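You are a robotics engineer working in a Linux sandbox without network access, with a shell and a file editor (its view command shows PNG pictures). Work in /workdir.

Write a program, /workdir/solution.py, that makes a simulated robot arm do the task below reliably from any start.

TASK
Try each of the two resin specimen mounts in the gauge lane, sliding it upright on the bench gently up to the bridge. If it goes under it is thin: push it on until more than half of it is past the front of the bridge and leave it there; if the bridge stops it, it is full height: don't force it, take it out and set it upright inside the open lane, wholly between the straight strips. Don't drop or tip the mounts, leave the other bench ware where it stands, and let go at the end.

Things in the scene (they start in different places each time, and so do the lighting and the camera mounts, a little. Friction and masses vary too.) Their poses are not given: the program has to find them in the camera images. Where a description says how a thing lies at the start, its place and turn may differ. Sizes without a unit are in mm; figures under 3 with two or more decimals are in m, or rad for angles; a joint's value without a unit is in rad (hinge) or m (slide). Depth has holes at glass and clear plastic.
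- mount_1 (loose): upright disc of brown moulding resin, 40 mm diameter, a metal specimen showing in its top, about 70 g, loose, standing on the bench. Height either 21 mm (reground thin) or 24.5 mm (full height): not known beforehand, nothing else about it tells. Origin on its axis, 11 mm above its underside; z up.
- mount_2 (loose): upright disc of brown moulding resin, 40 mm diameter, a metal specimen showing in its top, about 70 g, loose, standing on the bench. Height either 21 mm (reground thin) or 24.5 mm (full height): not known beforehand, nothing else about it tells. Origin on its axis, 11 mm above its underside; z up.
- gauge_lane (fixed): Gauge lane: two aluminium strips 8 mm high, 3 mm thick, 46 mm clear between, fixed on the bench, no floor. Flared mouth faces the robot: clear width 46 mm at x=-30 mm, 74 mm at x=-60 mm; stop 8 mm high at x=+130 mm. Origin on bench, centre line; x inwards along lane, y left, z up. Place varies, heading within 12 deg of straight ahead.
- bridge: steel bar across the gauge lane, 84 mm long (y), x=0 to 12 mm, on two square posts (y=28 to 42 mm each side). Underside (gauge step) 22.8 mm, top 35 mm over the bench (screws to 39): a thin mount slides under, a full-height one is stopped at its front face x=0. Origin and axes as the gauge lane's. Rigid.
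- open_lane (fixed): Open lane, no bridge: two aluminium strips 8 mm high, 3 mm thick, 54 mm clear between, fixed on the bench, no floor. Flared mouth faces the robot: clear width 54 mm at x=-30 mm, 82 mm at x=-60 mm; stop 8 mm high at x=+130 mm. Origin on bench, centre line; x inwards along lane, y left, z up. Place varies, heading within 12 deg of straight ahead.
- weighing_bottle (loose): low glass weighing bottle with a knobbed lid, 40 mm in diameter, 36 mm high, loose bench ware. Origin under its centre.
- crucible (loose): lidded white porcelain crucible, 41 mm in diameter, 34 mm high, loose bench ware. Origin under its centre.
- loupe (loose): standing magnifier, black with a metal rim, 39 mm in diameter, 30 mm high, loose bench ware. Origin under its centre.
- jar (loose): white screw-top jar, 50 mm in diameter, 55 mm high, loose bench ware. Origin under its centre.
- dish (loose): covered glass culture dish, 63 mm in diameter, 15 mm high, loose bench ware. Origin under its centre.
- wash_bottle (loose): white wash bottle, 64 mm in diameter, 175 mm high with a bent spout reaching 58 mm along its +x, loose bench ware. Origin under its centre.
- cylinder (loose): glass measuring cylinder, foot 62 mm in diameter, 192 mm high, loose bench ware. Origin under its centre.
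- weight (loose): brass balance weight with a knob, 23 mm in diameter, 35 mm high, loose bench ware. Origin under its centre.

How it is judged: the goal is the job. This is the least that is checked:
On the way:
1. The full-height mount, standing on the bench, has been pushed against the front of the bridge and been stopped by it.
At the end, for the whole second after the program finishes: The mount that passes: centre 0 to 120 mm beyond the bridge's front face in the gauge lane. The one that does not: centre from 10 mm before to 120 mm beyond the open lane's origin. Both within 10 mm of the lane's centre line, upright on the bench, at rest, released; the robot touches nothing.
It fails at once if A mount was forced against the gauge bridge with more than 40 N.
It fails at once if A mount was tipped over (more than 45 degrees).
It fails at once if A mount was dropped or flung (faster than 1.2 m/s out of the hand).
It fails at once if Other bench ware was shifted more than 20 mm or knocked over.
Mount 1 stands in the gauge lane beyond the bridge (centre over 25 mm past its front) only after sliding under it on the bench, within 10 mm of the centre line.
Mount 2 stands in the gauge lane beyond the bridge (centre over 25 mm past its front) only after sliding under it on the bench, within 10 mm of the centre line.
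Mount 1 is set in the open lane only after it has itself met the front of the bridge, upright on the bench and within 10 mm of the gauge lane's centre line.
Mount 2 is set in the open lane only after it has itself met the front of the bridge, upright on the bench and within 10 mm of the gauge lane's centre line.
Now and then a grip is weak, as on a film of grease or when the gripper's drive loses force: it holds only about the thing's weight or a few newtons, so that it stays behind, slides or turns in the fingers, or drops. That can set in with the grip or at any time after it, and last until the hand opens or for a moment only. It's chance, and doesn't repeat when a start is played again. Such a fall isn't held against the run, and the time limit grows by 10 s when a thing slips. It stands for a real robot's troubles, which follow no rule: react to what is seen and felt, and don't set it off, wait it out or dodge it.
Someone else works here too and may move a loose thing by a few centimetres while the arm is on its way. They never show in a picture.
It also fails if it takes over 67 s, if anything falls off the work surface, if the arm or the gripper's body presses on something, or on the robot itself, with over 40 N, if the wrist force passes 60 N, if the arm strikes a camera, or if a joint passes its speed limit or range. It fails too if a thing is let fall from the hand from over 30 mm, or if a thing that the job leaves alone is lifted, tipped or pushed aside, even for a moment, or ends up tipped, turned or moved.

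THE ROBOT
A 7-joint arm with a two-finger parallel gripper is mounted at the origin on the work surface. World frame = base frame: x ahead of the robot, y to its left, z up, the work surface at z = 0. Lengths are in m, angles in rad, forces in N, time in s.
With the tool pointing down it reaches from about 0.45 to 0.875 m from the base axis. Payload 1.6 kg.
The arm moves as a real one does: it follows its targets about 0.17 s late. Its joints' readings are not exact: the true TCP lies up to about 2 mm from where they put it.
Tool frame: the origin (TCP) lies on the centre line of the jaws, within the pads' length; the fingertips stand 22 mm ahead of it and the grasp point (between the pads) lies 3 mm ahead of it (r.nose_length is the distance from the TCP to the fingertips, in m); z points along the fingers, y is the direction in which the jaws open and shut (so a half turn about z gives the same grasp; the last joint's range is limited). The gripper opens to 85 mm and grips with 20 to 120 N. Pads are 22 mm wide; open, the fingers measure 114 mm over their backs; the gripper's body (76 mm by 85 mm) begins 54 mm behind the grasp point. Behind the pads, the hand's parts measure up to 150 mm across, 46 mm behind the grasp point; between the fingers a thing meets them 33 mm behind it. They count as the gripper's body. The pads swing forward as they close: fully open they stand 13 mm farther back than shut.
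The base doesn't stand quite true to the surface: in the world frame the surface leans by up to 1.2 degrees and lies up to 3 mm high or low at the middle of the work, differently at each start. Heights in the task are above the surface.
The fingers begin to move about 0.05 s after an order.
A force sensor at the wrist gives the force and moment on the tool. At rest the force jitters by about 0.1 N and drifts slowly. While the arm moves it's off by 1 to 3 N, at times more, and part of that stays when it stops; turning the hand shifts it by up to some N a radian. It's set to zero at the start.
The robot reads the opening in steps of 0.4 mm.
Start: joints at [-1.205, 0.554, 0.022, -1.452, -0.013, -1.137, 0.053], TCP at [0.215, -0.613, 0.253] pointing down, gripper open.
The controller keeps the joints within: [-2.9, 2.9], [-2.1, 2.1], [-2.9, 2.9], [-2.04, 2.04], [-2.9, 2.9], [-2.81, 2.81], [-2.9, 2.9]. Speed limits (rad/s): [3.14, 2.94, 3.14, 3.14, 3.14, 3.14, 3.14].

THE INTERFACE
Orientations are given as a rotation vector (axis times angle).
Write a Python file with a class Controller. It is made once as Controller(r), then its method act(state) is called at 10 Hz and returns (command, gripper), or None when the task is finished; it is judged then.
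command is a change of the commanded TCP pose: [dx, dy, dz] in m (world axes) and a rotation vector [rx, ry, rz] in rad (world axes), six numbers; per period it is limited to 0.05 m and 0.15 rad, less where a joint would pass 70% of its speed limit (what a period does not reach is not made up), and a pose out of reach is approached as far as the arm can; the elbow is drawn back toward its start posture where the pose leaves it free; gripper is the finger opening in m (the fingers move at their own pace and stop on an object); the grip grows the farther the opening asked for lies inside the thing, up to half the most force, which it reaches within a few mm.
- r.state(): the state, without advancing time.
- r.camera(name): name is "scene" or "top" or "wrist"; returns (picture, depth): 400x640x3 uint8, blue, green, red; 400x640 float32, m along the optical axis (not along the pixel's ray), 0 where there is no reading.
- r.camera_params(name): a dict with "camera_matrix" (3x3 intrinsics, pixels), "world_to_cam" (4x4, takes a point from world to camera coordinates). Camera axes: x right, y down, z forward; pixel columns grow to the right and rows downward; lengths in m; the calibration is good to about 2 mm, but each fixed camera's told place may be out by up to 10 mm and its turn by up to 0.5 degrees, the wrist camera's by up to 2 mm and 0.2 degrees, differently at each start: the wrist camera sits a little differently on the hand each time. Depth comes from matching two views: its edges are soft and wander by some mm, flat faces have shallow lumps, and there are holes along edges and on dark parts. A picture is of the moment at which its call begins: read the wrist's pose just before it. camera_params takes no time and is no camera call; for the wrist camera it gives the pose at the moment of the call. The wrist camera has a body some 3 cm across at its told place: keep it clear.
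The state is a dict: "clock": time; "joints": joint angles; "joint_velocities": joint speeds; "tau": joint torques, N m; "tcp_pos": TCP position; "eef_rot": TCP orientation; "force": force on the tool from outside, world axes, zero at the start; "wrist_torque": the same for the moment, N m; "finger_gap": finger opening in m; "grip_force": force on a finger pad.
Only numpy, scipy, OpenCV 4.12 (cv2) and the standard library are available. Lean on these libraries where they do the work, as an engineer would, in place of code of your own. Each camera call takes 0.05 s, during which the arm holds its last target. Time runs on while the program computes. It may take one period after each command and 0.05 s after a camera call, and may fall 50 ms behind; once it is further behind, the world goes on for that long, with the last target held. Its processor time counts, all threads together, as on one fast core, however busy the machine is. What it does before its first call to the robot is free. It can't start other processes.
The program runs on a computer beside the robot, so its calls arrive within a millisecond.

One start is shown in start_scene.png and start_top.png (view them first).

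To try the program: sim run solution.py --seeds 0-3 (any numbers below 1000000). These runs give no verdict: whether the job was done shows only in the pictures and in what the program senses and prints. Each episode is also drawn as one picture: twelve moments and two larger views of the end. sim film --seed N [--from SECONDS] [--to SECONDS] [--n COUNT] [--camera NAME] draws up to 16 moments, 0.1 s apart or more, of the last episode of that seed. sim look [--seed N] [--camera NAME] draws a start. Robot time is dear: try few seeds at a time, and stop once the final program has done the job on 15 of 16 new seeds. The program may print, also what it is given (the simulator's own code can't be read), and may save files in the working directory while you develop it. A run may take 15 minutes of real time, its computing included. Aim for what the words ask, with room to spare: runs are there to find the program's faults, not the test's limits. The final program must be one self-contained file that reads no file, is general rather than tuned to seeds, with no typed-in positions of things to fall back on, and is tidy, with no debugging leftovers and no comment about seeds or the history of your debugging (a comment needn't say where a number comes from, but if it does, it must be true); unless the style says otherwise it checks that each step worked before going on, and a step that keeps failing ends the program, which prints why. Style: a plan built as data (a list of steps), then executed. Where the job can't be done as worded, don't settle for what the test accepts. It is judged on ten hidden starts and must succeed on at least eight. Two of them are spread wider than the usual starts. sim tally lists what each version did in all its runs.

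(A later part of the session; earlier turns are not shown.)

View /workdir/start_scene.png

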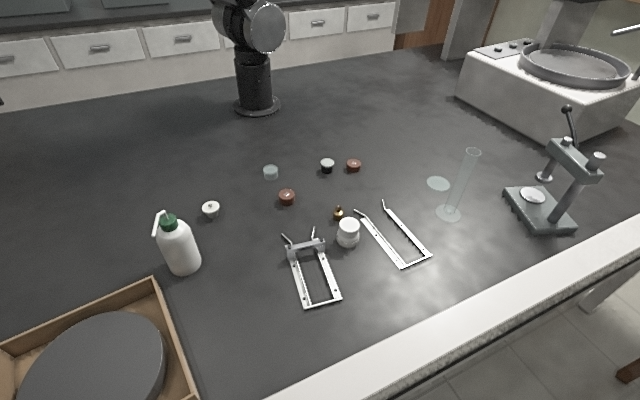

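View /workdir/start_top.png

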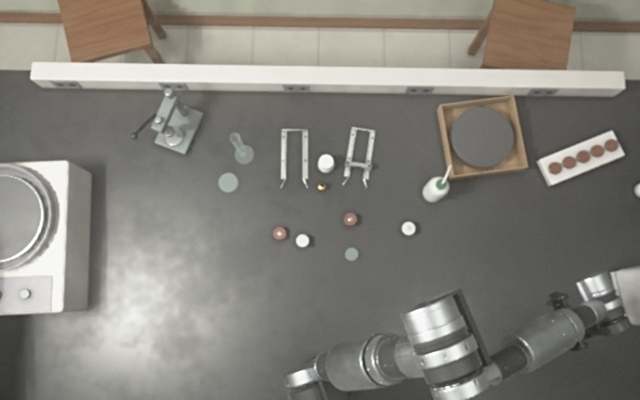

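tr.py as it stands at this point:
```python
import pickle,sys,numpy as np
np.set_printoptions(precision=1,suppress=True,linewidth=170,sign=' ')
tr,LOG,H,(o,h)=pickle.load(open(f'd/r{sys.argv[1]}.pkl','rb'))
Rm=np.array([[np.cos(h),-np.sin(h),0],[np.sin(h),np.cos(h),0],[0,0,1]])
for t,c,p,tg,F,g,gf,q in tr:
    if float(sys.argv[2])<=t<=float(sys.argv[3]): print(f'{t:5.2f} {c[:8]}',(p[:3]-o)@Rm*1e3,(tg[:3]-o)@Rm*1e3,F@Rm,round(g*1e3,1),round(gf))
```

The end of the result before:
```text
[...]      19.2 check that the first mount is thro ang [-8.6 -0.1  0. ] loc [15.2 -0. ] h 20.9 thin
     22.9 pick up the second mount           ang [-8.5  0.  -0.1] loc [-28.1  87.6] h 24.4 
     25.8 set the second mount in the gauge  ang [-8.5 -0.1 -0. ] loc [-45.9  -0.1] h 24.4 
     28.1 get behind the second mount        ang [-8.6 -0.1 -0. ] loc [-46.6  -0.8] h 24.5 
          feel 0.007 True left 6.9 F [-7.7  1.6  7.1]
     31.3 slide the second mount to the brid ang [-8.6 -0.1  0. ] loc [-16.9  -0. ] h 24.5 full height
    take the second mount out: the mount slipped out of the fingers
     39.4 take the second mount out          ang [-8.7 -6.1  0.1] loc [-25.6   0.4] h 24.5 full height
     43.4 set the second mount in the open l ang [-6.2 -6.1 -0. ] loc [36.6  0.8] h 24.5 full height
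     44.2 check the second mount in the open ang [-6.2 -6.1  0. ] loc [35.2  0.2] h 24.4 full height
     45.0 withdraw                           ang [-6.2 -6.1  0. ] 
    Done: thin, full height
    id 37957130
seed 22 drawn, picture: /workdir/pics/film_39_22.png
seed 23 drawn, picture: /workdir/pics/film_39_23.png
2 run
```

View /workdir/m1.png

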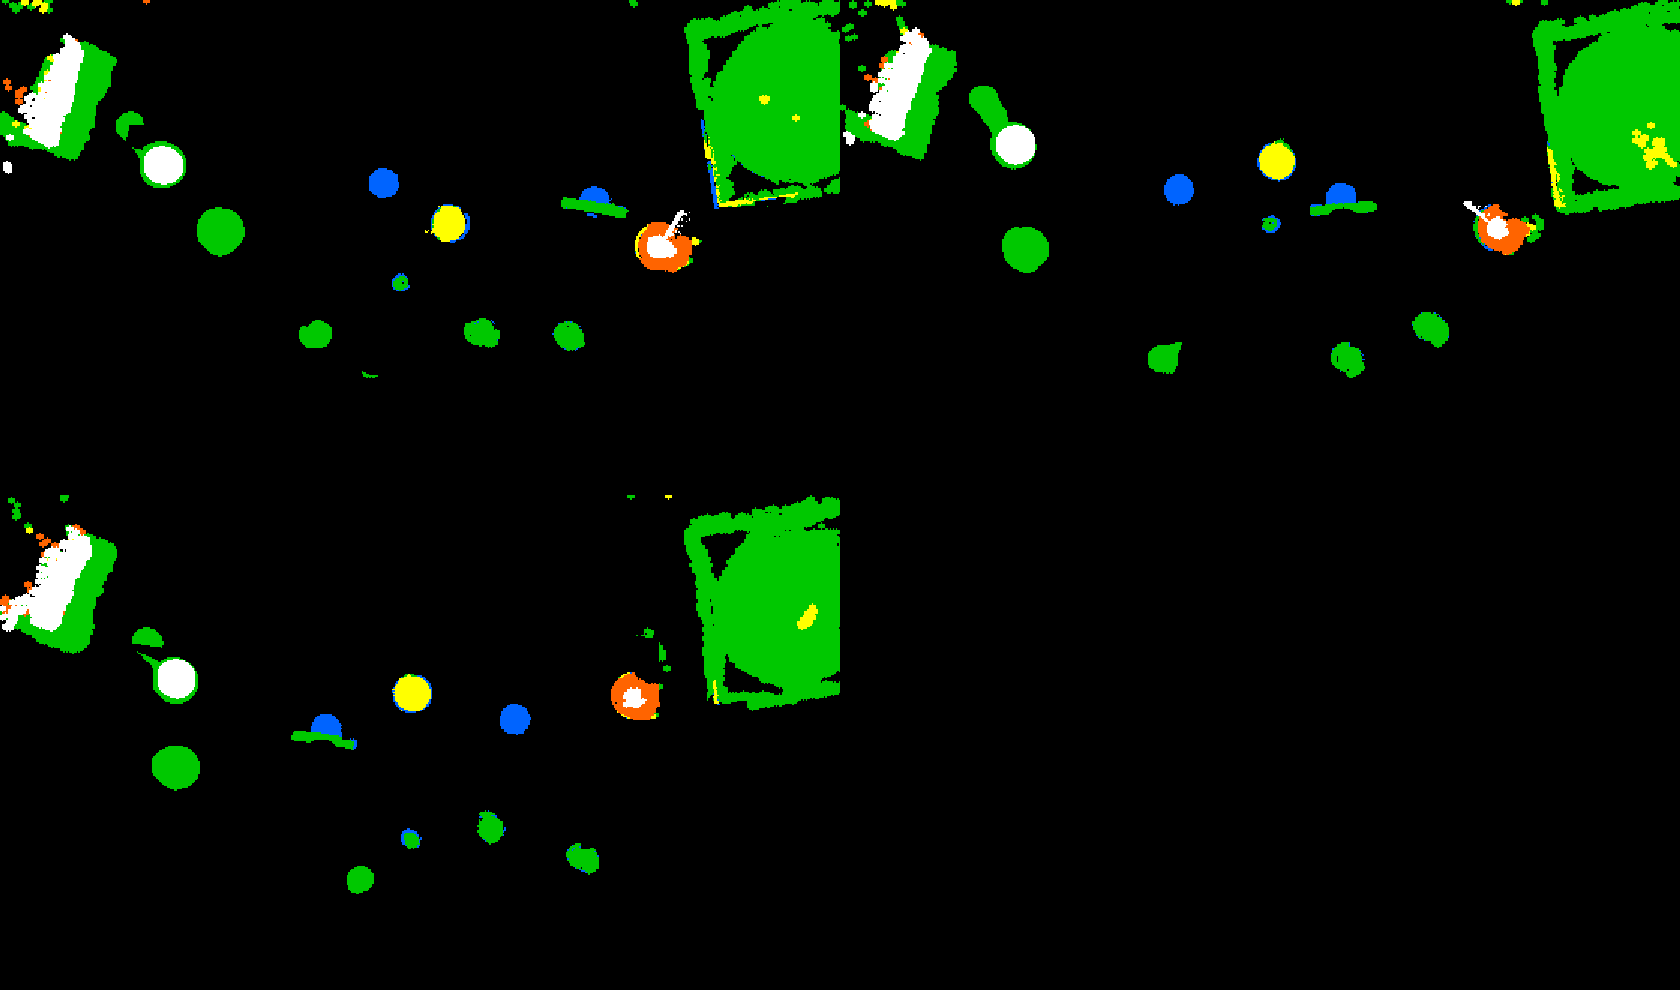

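```bash
cd /workdir; python3 tr.py 19 20.3 22.3; echo; python3 tr.py 23 33.7 35.4; python3 - <<'E'
import pickle,numpy as np
np.set_printoptions(precision=2,suppress=True,linewidth=170)
tr=pickle.load(open('d/r19.pkl','rb'))[0]
for t,c,p,tg,F,g,gf,q in tr:
    if 32.3<t<36 or 18.5<t<20: print(round(t,1),(p-tg)[:3]*1e3,np.degrees(p[3:]),np.degrees(tg[3:]),np.hypot(*tg[:2]).round(3),q)
E
```

```text
20.32 take the [-31.1   1.7  34.8] [-29.9   1.4  32.9] [-1.2 -0.1 -0.7] 55.8 0
20.42 take the [-30.3   1.5  32.6] [-29.9   1.4  32.9] [-1.   0.5 -0.5] 55.8 0
20.52 take the [-29.7   1.3  32.6] [-29.9   1.4  32.9] [-0.4  0.6 -0.9] 55.8 0
20.62 take the [-29.4   1.3  32.7] [-29.9   1.4  32.9] [-0.8  0.4 -1. ] 50.0 0
20.72 take the [-29.3   1.3  32.8] [-29.9   1.4  32.9] [-0.8  0.2 -1.1] 41.2 0
20.82 take the [-29.3   1.3  32.8] [-29.9   1.4  32.9] [-2.7  0.9  3.7] 39.3 10
20.92 take the [-29.2   1.2  33. ] [-29.9   1.4  32.9] [-8.   2.2 14.1] 37.7 38
21.02 take the [-29.3   1.2  33.1] [-29.9   1.4  32.9] [-10.1   2.   14.4] 37.0 58
21.12 take the [-29.4   1.3  33. ] [-29.9   1.4  32.9] [-4.2  0.1 -0.1] 36.6 62
21.22 take the [-29.2   1.3  33. ] [-31.3   1.4  36.6] [-0.8  0.2 -0.6] 39.7 5
21.32 take the [-29.4   1.5  34.2] [-32.9   1.4  40.9] [-0.  -0.  -1.4] 39.7 3
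21.42 take the [-30.8   0.8  38. ] [-34.5   1.4  45.2] [-0.9 -0.9 -0.9] 39.7 1
21.52 take the [-32.8   0.6  42.6] [-35.9   1.4  48.9] [-5.2  1.4  5.8] 32.0 6
21.67 set the  [-34.    0.9  48.7] [-35.9   1.4  53.4] [-0.4  0.1 -0.8] 10.4 0
21.77 set the  [-35.    1.2  51. ] [-35.9   1.4  53.4] [-0.9 -0.1 -1.1] 0.0 0
21.87 set the  [-35.3   1.3  52.5] [-35.9   1.4  53.4] [-0.6 -0.1 -1. ] 0.0 0
21.97 set the  [-35.7   1.6  53. ] [-35.9   1.4  59.3] [-0.2 -0.5 -1.1] 0.0 0
22.07 set the  [-37.    1.9  55.9] [-35.9   1.4  77. ] [-1.4 -0.7 -1.4] 0.0 0
22.17 set the  [-36.8   1.3  67.3] [-35.9   1.4  94.7] [ 0.5 -1.2 -1.5] 0.0 0
22.27 set the  [-35.7   0.7  83.9] [-35.9   1.4 100.7] [-1.3  0.8 -1. ] 0.0 0

33.74 take the [-25.7  -0.8  41.9] [-23.5   0.   34. ] [-4.8  4.5 -0.2] 55.8 0
33.84 take the [-24.7  -0.7  37.2] [-23.5   0.   34. ] [-4.7  3.4 -0.4] 55.8 0
33.94 take the [-24.2  -0.8  34.9] [-23.5   0.   34. ] [-4.8  3.9 -0.1] 55.8 0
34.04 take the [-23.7  -0.6  34.8] [-23.5   0.   34. ] [-5.   3.6  0.5] 55.8 0
34.14 take the [-23.4  -0.4  34.9] [-23.5   0.   34. ] [-5.1  3.4  0.2] 50.0 0
34.24 take the [-23.3  -0.3  34.9] [-23.5   0.   34. ] [-5.   3.5  0.3] 41.2 0
34.34 take the [-23.3  -0.1  35. ] [-23.5   0.   34. ] [-6.7  2.7  4.7] 39.3 9
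34.44 take the [-23.1  -0.2  35.1] [-23.5   0.   34. ] [-12.8   4.7  17.1] 37.7 36
34.54 take the [-23.1  -0.2  35.3] [-23.5   0.   34. ] [-14.8   5.5  20.5] 37.0 58
34.64 take the [-23.   -0.3  35. ] [-23.5   0.   34. ] [-5.1  3.5 -0.4] 38.5 21
34.74 take the [-23.1  -0.7  34.8] [-23.5   0.   34. ] [-5.5  3.9  0.2] 39.7 3
34.84 take the [-23.   -1.1  34.8] [-23.5   0.   34. ] [-5.   3.6  0. ] 39.7 3
34.94 take the [-23.1  -0.9  34.9] [-24.8   0.   37.7] [-5.2  3.4 -0.1] 39.7 3
35.04 take the [-23.6  -0.5  36.1] [-26.5   0.   42. ] [-5.   3.6 -0.9] 39.7 2
35.14 take the [-24.8  -0.3  40. ] [-28.1   0.   46.3] [-4.6  3.3  0. ] 39.3 2
35.24 take the [-26.3  -0.2  44.9] [-29.5   0.   50. ] [-4.1  2.7  0.2] 26.6 0
35.34 take the [-27.8  -0.1  48.9] [-29.5   0.   50. ] [-4.9  3.8  0.1] 10.4 0
18.5 [ 4.26  0.43 -8.72] [-14.81 -20.85  -2.14] [-17.55 -28.71  -0.34] 0.611 [-0.26  0.59 -0.06 -1.96  0.12 -0.22 -0.15]
18.6 [ 3.21  2.25 -4.06] [-16.2  -25.41  -0.58] [-17.89 -30.     0.  ] 0.61 [-0.3   0.57 -0.03 -2.01  0.26 -0.13 -0.28]
18.7 [ 2.06  1.19 -0.67] [-17.29 -28.03   0.06] [-17.89 -30.    -0.  ] 0.61 [-0.32  0.55 -0.01 -2.03  0.41 -0.08 -0.42]
18.8 [ 1.27 -0.13  0.38] [-17.61 -29.05   0.06] [-17.89 -30.    -0.  ] 0.61 [-0.33  0.55  0.   -2.03  0.48 -0.06 -0.49]
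18.9 [ 0.9  -0.46  0.34] [-17.65 -29.38  -0.01] [-17.89 -30.    -0.  ] 0.61 [-0.34  0.55  0.   -2.04  0.51 -0.05 -0.52]
19.1 [-1.07  0.46  4.53] [-17.65 -29.55  -0.05] [-17.89 -30.    -0.  ] 0.612 [-0.34  0.55  0.01 -2.04  0.52 -0.04 -0.53]
19.2 [-6.36  2.36 15.27] [-17.64 -29.63  -0.08] [-17.89 -30.    -0.  ] 0.619 [-0.34  0.55  0.01 -2.04  0.52 -0.04 -0.54]
19.3 [-10.47   3.88  24.95] [-17.62 -29.69  -0.1 ] [-17.89 -30.    -0.  ] 0.629 [-0.35  0.57  0.03 -2.03  0.52 -0.02 -0.54]
19.4 [-9.84  3.88 22.87] [-17.66 -29.59  -0.05] [-17.89 -30.     0.  ] 0.635 [-0.37  0.61  0.05 -2.02  0.52  0.   -0.54]
19.5 [-6.4   2.71 11.43] [-17.79 -29.35   0.05] [-17.89 -30.     0.  ] 0.638 [-0.38  0.64  0.06 -2.    0.52  0.02 -0.55]
19.6 [-3.14  1.23  1.87] [-17.86 -29.22   0.08] [-17.89 -30.    -0.  ] 0.638 [-0.39  0.66  0.07 -2.    0.52  0.03 -0.55]
19.7 [-1.23  0.18 -0.32] [-17.83 -29.34   0.02] [-17.89 -30.    -0.  ] 0.638 [-0.39  0.67  0.08 -1.99  0.52  0.04 -0.55]
19.8 [ 0.02 -0.16  0.21] [-17.78 -29.51  -0.02] [-17.89 -30.    -0.  ] 0.638 [-0.39  0.67  0.08 -1.99  0.52  0.04 -0.55]
19.9 [-1.31  0.51  4.49] [-17.72 -29.61  -0.04] [-17.89 -30.    -0.  ] 0.64 [-0.39  0.67  0.08 -1.99  0.52  0.04 -0.55]
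32.4 [ 0.3  -0.12 -4.11] [  1.17 -19.46  -0.02] [  1.01 -20.     0.  ] 0.65 [ 0.22  0.66 -0.14 -1.83  0.19 -0.32 -0.07]
32.5 [-0.26 -0.13 -6.49] [  1.17 -19.35  -0.01] [  1.01 -20.     0.  ] 0.65 [ 0.22  0.66 -0.14 -1.83  0.19 -0.32 -0.07]
32.6 [ 3.64 -3.36 -3.83] [  1.16 -19.33  -0.01] [  1.29 -19.54   0.  ] 0.646 [ 0.22  0.65 -0.14 -1.83  0.19 -0.33 -0.06]
32.7 [ 14.82 -10.7   -1.76] [  1.34 -19.16  -0.01] [  2.11 -18.16   0.  ] 0.634 [ 0.22  0.65 -0.14 -1.83  0.19 -0.33 -0.06]
32.8 [ 27.14 -19.89  -2.24] [  1.9  -18.12  -0.01] [  3.48 -15.86   0.  ] 0.614 [ 0.24  0.64 -0.14 -1.84  0.18 -0.35 -0.06]
32.9 [ 40.13 -29.22  -3.2 ] [  2.97 -16.24   0.01] [  5.41 -12.63   0.  ] 0.587 [ 0.26  0.62 -0.15 -1.86  0.18 -0.38 -0.05]
33.0 [ 48.12 -34.17  -3.4 ] [  4.54 -13.63   0.04] [ 7.47 -9.18  0.  ] 0.559 [ 0.3   0.6  -0.15 -1.88  0.17 -0.42 -0.03]
33.1 [ 51.28 -35.45  -3.22] [  6.45 -10.54   0.08] [ 9.53 -5.73  0.  ] 0.533 [ 0.35  0.58 -0.15 -1.91  0.16 -0.47 -0.01]
33.2 [ 52.38 -35.53  -2.95] [ 8.47 -7.24  0.13] [11.59 -2.27  0.  ] 0.509 [ 0.41  0.56 -0.15 -1.93  0.15 -0.52  0.01]
33.3 [ 52.82 -35.98  -2.78] [10.48 -3.85  0.13] [13.65  1.18  0.  ] 0.487 [ 0.47  0.54 -0.15 -1.95  0.15 -0.58  0.03]
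33.4 [ 53.16 -36.76  -2.61] [12.46 -0.43  0.11] [15.71  4.63  0.  ] 0.467 [ 0.53  0.53 -0.15 -1.97  0.14 -0.63  0.06]
33.5 [ 51.23 -35.15  -2.53] [14.53  2.99  0.13] [17.64  7.86 -0.  ] 0.451 [ 0.58  0.52 -0.14 -1.98  0.14 -0.69  0.09]
33.6 [ 42.37 -28.69  -1.96] [16.6  6.2  0.1] [19.01 10.16  0.  ] 0.442 [ 0.64  0.51 -0.13 -1.98  0.14 -0.74  0.12]
33.7 [ 29.9  -20.01  -1.27] [18.32  8.86  0.06] [19.83 11.54  0.  ] 0.436 [ 0.68  0.51 -0.12 -1.99  0.14 -0.79  0.15]
33.8 [ 16.2  -10.52  -0.54] [19.5  10.73  0.05] [20.11 12.    0.  ] 0.435 [ 0.71  0.51 -0.1  -1.99  0.15 -0.82  0.17]
33.9 [ 6.18 -3.95 -0.15] [20.06 11.78  0.05] [20.11 12.   -0.  ] 0.435 [ 0.73  0.51 -0.1  -1.99  0.15 -0.84  0.18]
34.0 [ 2.48 -1.91  0.04] [20.18 12.21  0.04] [20.11 12.   -0.  ] 0.435 [ 0.73  0.51 -0.09 -1.99  0.15 -0.84  0.19]
34.1 [ 1.38 -1.54  0.11] [20.16 12.37  0.04] [20.11 12.   -0.  ] 0.435 [ 0.74  0.51 -0.09 -1.99  0.15 -0.85  0.19]
34.2 [ 0.96 -1.37  0.12] [20.15 12.43  0.05] [20.11 12.   -0.  ] 0.435 [ 0.74  0.51 -0.09 -1.99  0.15 -0.85  0.19]
34.4 [ 0.89 -0.68  4.69] [20.17 12.49  0.06] [20.11 12.   -0.  ] 0.434 [ 0.74  0.51 -0.09 -1.99  0.15 -0.85  0.19]
34.5 [ 2.53  1.26 16.47] [20.24 12.34  0.14] [20.11 12.   -0.  ] 0.433 [ 0.74  0.51 -0.09 -1.99  0.15 -0.84  0.18]
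34.6 [ 3.23  3.04 26.91] [20.36 12.26  0.24] [20.11 12.    0.  ] 0.431 [ 0.74  0.53 -0.09 -1.99  0.16 -0.81  0.18]
34.7 [ 2.54  2.72 25.21] [20.36 12.41  0.21] [20.11 12.    0.  ] 0.43 [ 0.74  0.56 -0.1  -2.    0.17 -0.78  0.16]
34.8 [ 1.06  1.47 13.88] [20.31 12.62  0.12] [20.11 12.    0.  ] 0.43 [ 0.74  0.59 -0.1  -2.01  0.19 -0.75  0.15]
34.9 [-0.01  0.19  3.82] [20.28 12.74  0.04] [20.11 12.    0.  ] 0.43 [ 0.75  0.61 -0.1  -2.01  0.2  -0.73  0.14]
35.0 [ 0.12 -0.05  0.69] [20.27 12.64  0.05] [20.11 12.    0.  ] 0.43 [ 0.75  0.62 -0.11 -2.02  0.2  -0.72  0.14]
35.1 [0.61 0.22 0.41] [20.28 12.48  0.1 ] [20.11 12.    0.  ] 0.43 [ 0.75  0.62 -0.11 -2.02  0.2  -0.71  0.13]
35.2 [1.66 0.62 4.64] [20.28 12.39  0.13] [20.11 12.    0.  ] 0.429 [ 0.75  0.62 -0.11 -2.02  0.2  -0.71  0.13]
35.3 [2.51 1.01 7.7 ] [20.28 12.31  0.16] [20.11 12.    0.  ] 0.428 [ 0.75  0.62 -0.11 -2.02  0.21 -0.71  0.13]
35.4 [2.47 0.78 8.25] [20.26 12.37  0.13] [20.11 12.    0.  ] 0.427 [ 0.75  0.63 -0.11 -2.02  0.22 -0.7   0.12]
35.5 [2.02 0.47 7.24] [20.25 12.47  0.09] [20.11 12.    0.  ] 0.426 [ 0.76  0.64 -0.12 -2.02  0.23 -0.69  0.11]
35.6 [ 0.88 -0.08  2.46] [20.24 12.54  0.06] [20.11 12.    0.  ] 0.426 [ 0.76  0.65 -0.12 -2.02  0.23 -0.68  0.11]
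35.7 [ 0.33 -0.28  0.21] [20.25 12.57  0.04] [20.11 12.    0.  ] 0.426 [ 0.77  0.66 -0.13 -2.02  0.24 -0.67  0.1 ]
35.8 [ 0.49 -0.11 -0.12] [20.26 12.5   0.07] [20.11 12.    0.  ] 0.426 [ 0.77  0.66 -0.13 -2.02  0.24 -0.67  0.1 ]
35.9 [ 0.57 -0.07 -0.15] [20.26 12.47  0.08] [20.11 12.    0.  ] 0.426 [ 0.77  0.66 -0.13 -2.02  0.24 -0.67  0.1 ]
```

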